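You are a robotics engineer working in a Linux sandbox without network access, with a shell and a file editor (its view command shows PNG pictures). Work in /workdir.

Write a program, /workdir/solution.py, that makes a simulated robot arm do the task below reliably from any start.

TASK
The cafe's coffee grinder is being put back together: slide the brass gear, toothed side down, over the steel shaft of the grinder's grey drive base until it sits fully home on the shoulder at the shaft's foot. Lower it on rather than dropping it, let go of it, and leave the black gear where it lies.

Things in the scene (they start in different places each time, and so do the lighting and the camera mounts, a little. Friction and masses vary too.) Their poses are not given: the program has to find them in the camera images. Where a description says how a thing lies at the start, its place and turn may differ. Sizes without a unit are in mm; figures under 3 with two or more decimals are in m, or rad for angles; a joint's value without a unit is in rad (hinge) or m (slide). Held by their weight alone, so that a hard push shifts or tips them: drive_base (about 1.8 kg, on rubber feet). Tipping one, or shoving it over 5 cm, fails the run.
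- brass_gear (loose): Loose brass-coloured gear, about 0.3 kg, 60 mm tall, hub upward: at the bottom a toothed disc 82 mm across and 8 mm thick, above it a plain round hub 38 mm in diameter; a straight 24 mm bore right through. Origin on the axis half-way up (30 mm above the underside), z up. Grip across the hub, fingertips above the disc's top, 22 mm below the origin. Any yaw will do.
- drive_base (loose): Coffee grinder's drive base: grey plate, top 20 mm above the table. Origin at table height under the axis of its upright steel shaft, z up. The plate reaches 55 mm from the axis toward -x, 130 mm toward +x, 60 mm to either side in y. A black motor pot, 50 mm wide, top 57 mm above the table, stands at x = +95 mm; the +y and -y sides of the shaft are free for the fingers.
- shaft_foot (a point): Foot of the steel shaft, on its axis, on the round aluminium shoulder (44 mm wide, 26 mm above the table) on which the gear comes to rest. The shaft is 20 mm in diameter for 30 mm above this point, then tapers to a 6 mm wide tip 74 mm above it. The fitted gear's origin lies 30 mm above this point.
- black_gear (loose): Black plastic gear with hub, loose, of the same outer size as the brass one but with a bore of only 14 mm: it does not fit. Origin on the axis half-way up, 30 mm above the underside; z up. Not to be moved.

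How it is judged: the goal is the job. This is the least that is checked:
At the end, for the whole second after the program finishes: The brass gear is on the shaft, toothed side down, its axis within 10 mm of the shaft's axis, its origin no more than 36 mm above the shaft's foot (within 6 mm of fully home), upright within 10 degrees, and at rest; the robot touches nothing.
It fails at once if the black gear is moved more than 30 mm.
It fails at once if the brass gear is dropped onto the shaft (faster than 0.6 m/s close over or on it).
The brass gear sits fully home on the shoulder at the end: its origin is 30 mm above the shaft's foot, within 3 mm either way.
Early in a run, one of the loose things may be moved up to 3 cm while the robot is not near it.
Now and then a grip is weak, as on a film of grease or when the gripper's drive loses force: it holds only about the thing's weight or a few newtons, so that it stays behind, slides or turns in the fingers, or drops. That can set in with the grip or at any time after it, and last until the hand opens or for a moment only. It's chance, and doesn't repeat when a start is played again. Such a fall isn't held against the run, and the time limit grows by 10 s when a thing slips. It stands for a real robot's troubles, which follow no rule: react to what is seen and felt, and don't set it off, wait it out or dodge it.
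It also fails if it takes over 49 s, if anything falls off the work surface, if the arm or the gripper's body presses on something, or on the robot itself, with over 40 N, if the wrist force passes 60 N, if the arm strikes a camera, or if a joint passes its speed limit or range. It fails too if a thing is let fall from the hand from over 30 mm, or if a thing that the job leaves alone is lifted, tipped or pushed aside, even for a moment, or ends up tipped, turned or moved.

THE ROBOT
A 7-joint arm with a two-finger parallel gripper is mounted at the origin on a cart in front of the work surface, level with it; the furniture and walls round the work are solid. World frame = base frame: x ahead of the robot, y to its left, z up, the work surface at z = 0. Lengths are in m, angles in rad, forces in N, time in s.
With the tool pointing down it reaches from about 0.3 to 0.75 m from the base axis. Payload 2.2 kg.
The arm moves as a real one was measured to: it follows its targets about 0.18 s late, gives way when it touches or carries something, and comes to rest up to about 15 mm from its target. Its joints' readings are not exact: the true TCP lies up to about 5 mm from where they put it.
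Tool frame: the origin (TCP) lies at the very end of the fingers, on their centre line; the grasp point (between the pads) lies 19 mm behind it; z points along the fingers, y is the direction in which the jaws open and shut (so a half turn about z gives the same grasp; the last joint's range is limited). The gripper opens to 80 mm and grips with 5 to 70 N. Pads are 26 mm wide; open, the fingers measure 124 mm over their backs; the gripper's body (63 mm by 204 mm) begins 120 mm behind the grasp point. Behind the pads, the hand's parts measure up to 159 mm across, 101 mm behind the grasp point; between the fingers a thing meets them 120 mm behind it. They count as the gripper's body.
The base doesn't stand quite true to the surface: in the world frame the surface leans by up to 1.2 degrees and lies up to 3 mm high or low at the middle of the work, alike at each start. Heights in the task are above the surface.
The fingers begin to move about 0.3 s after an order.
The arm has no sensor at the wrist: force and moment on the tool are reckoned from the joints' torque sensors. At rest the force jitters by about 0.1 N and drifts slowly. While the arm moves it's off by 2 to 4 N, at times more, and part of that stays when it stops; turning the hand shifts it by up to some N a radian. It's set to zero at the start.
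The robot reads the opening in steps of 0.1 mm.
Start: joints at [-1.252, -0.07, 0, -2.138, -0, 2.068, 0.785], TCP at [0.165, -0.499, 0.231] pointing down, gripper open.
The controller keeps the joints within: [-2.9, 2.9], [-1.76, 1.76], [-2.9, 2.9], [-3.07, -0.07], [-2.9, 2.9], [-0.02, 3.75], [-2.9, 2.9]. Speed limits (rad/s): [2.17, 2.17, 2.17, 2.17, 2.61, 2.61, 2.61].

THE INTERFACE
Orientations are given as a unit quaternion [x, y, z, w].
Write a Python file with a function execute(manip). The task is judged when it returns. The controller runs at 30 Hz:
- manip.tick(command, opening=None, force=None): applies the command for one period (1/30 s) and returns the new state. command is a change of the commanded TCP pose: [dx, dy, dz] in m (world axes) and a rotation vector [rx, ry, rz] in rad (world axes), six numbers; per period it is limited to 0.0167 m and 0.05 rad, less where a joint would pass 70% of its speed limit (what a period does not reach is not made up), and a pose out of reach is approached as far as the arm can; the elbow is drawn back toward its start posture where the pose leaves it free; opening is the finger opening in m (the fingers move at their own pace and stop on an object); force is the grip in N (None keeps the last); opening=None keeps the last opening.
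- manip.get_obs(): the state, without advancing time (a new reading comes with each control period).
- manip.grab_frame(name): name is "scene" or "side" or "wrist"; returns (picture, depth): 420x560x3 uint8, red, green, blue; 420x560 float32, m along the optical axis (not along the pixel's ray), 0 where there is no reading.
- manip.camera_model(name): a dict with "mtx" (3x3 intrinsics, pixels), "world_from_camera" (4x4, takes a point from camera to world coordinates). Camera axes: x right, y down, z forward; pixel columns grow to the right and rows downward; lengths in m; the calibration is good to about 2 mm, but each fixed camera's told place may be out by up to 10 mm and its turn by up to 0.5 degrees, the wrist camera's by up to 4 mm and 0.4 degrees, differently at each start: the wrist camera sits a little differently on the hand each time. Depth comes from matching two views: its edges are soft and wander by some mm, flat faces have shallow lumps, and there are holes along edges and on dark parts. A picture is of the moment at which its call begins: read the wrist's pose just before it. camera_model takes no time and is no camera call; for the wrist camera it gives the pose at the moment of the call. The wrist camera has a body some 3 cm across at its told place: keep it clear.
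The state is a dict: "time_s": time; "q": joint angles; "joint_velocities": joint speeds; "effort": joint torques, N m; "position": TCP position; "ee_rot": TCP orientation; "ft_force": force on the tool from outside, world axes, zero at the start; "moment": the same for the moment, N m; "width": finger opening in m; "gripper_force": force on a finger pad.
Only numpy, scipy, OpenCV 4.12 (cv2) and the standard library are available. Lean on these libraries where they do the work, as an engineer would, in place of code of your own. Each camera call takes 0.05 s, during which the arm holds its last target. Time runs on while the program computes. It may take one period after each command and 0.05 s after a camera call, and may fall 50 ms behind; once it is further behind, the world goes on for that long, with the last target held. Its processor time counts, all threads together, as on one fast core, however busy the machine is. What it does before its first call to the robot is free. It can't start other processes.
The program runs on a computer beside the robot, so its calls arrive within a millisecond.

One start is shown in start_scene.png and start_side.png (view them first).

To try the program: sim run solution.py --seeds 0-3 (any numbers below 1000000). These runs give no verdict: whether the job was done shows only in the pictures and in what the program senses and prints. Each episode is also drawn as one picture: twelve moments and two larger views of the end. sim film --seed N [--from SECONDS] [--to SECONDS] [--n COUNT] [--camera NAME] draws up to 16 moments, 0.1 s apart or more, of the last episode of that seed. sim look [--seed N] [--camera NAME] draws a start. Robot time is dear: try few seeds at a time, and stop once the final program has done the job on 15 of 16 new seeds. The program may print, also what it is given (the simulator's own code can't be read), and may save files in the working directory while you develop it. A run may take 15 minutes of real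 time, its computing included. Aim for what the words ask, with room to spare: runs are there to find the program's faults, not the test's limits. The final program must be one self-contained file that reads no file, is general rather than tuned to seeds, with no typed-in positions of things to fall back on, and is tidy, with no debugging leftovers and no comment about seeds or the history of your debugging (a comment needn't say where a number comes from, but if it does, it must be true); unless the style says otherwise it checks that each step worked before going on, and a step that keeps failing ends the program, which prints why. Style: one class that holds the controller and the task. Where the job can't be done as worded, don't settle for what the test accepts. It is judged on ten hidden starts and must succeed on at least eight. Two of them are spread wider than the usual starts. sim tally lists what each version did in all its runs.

View /workdir/start_scene.png

View /workdir/start_side.png

```bash
cd /workdir; ls -la; sim --help; nproc; python3 -V; python3 -c "import matplotlib"
```

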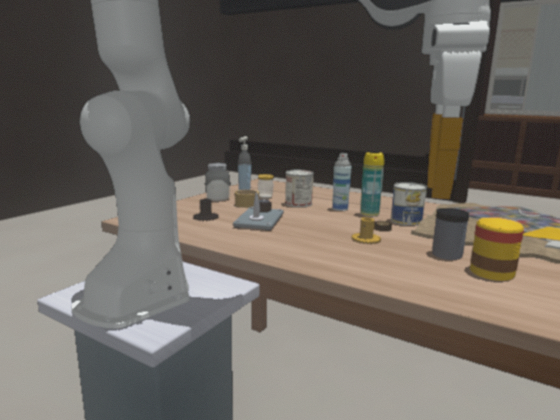

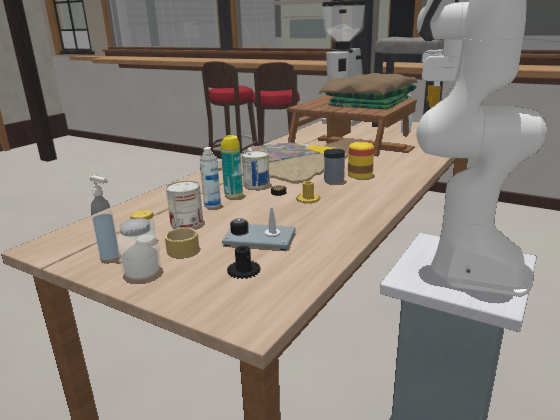

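```text
total 612
drwxr-xr-x  3 agent agent   4096 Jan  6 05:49 .
drwxr-xr-x 23 root  root    4096 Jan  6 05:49 ..
drwxr-xr-x  2 agent agent   4096 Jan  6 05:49 pics
-rw-r--r--  1 agent agent 326768 Jan  1  1970 start_scene.png
-rw-r--r--  1 agent agent 284949 Jan  1  1970 start_side.png
usage: sim [-h] {run,look,film,tally} ...

positional arguments:
  {run,look,film,tally}

options:
  -h, --help            show this help message and exit
4
Python 3.13.15
Traceback (most recent call last):
  File "<string>", line 1, in <module>
    import matplotlib
ModuleNotFoundError: No module named 'matplotlib'
```

```bash
cd /workdir; sim run --help; sim look --help; sim film --help; for s in 1 2 3; do sim look --seed $s; done; ls pics
```

```text
usage: sim run [-h] [--seeds SEEDS] [--film] program

positional arguments:
  program

options:
  -h, --help     show this help message and exit
  --seeds SEEDS
  --film
usage: sim look [-h] [--seed SEED] [--camera CAMERA]

options:
  -h, --help       show this help message and exit
  --seed SEED
  --camera CAMERA
usage: sim film [-h] [--seed SEED] [--from START] [--to STOP] [--n N]
                [--camera CAMERA]

options:
  -h, --help       show this help message and exit
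  --seed SEED
  --from START
  --to STOP
  --n N
  --camera CAMERA
picture: /workdir/pics/look_1.png
picture: /workdir/pics/look_2.png
picture: /workdir/pics/look_3.png
look_1.png
look_2.png
look_3.png
```

View /workdir/pics/look_1.png

View /workdir/pics/look_2.png

View /workdir/pics/look_3.png

```bash
cd /workdir; mkdir -p data; cat > probe.py <<'E'
import numpy as np, pickle, time
def execute(manip):
    d={'obs':manip.get_obs()}
    for n in ('scene','side','wrist'):
        m=manip.camera_model(n); d[n]=(m,)+tuple(manip.grab_frame(n))
    k=int(abs(d['side'][0]['world_from_camera'][0,3])*1e6)
    import os
    pickle.dump(d,open('/workdir/data/start_%d.pkl'%len([f for f in os.listdir('/workdir/data') if f.startswith('start')]),'wb'))
    np.set_printoptions(precision=3,suppress=True)
    print(d['obs']); 
    for n in ('scene','side','wrist'): print(d[n][0])
E
sim run probe.py --seeds 0; ls data
```

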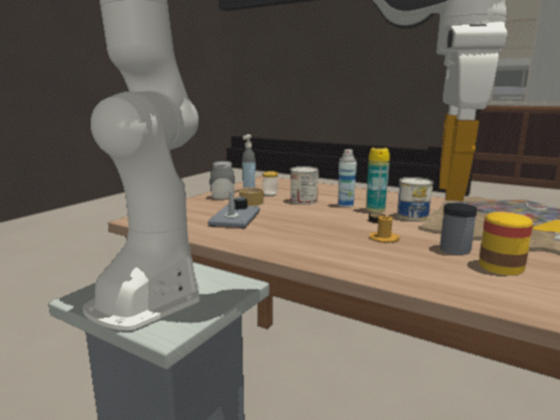

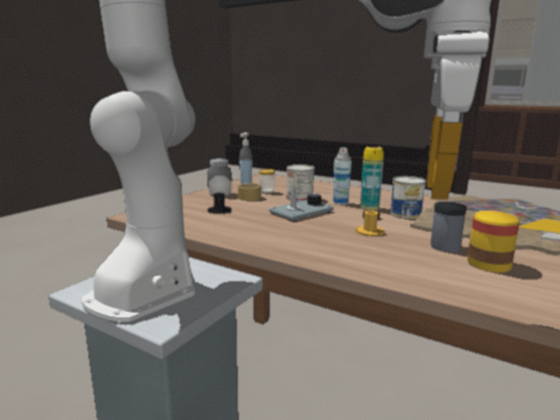

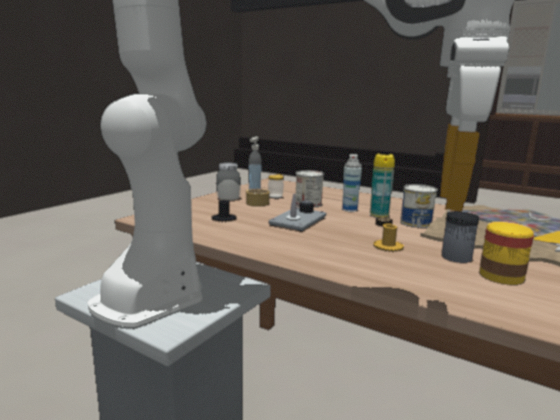

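```text
seed 0: ran (1.45 s)
  peaks (forces smoothed over 0.04 s; joint_speed as a share of its limit): {'wrist_N': 0.14, 'joint_speed': 0.0}
  printed:
    {'time_s': 0.0, 'q': array([-1.252, -0.072,  0.   , -2.137,  0.   ,  2.068,  0.785]), 'joint_velocities': array([-0.002, -0.001, -0.002, -0.001,  0.001,  0.003,  0.001]), 'effort': array([ -0.21 , -27.52 ,  -0.261,  22.434,   0.557,   2.343,   0.145]), 'position': array([ 0.165, -0.499,  0.232]), 'ee_rot': array([ 0.81 , -0.586,  0.001,  0.001]), 'ft_force': array([0., 0., 0.]), 'moment': array([-0.002, -0.001, -0.003]), 'gripper_force': 0.0, 'width': 0.080465}
    {'mtx': array([[426.793,   0.   , 274.642],
           [  0.   , 426.793, 210.335],
           [  0.   ,   0.   ,   1.   ]]), 'world_from_camera': array([[ 0.523, -0.242,  0.817, -0.566],
           [-0.852, -0.115,  0.511, -0.634],
           [-0.03 , -0.963, -0.266,  0.385],
           [ 0.   ,  0.   ,  0.   ,  1.   ]])}
    {'mtx': array([[467.835,   0.   , 281.395],
           [  0.   , 467.835, 214.606],
           [  0.   ,   0.   ,   1.   ]]), 'world_from_camera': array([[-0.867, -0.18 ,  0.466, -0.156],
           [-0.499,  0.348, -0.794,  1.075],
           [-0.019, -0.92 , -0.391,  0.565],
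           [ 0.   ,  0.   ,  0.   ,  1.   ]])}
    {'mtx': array([[395.796,   0.   , 278.69 ],
           [  0.   , 395.796, 213.106],
           [  0.   ,   0.   ,   1.   ]]), 'world_from_camera': array([[-0.95 , -0.305, -0.072,  0.168],
           [-0.313,  0.925,  0.217, -0.569],
           [ 0.   ,  0.228, -0.974,  0.418],
           [ 0.   ,  0.   ,  0.   ,  1.   ]])}
1 run
start_0.pkl
```

```bash
cd /workdir; cat > viz.py <<'E'
import numpy as np, cv2, pickle
def cloud(m,dep):
    K=m['mtx'];T=m['world_from_camera']
    v,u=np.mgrid[:dep.shape[0],:dep.shape[1]]
    p=np.stack([(u-K[0,2])/K[0,0]*dep,(v-K[1,2])/K[1,1]*dep,dep],-1)
    return p@T[:3,:3].T+T[:3,3]
def top(m,im,dep):
    P=cloud(m,dep);ok=(dep>0)&(P[...,2]>-.03)&(P[...,2]<.3)
    p=P[ok];c=im[ok];o=np.argsort(p[:,2]);p=p[o];c=c[o]
    out=np.zeros((500,800,3),np.uint8);h=out.copy()
    col=cv2.applyColorMap(np.clip((p[:,2]+.02)/.15*255,0,255).astype(np.uint8)[:,None],cv2.COLORMAP_TURBO)[:,0]
    for q,cc,hh in zip(p,c,col):
        a=(int((0.8-q[1])*500),int((1.0-q[0])*500))
        cv2.circle(out,a,1,cc[::-1].tolist(),-1);cv2.circle(h,a,1,hh.tolist(),-1)
    for I in(out,h):
        for x in np.arange(0,1.01,.2): cv2.putText(I,'%.1f'%x,(0,int((1-x)*500)),0,.4,(255,255,255))
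        for y in np.arange(-.6,.81,.2): cv2.putText(I,'|%.1f'%y,(int((.8-y)*500),490),0,.4,(255,255,255))
    return np.hstack([out,h])
if __name__=='__main__':
    d=pickle.load(open('data/start_0.pkl','rb'))
    cv2.imwrite('pics/top.png',np.vstack([top(*d['scene']),top(*d['side'])]))
    m,im,dep=d['wrist']
    cv2.imwrite('pics/w.png',np.hstack([im[...,::-1],cv2.applyColorMap(np.clip(dep*400,0,255).astype(np.uint8),cv2.COLORMAP_TURBO)]))
    from scipy.spatial.transform import Rotation as R
    Rr=R.from_quat(d['obs']['ee_rot']).as_matrix();T=m['world_from_camera']
    print(Rr, Rr.T@T[:3,:3], Rr.T@(T[:3,3]-d['obs']['position']))
E
python3 viz.py
```

View /workdir/pics/top.png

View /workdir/pics/w.png

```text
[[ 3.13433337e-01 -9.49610042e-01  5.57256839e-04]
 [-9.49608536e-01 -3.13433832e-01 -1.69146412e-03]
 [ 1.78089447e-03  9.85393470e-07 -9.99998414e-01]] [[-4.20277922e-04 -9.73163547e-01 -2.30114175e-01]
 [ 9.99999839e-01 -4.96708511e-04  2.74215015e-04]
 [-3.81155726e-04 -2.30114023e-01  9.73163599e-01]] [ 0.06766186  0.01853613 -0.18598656]
```

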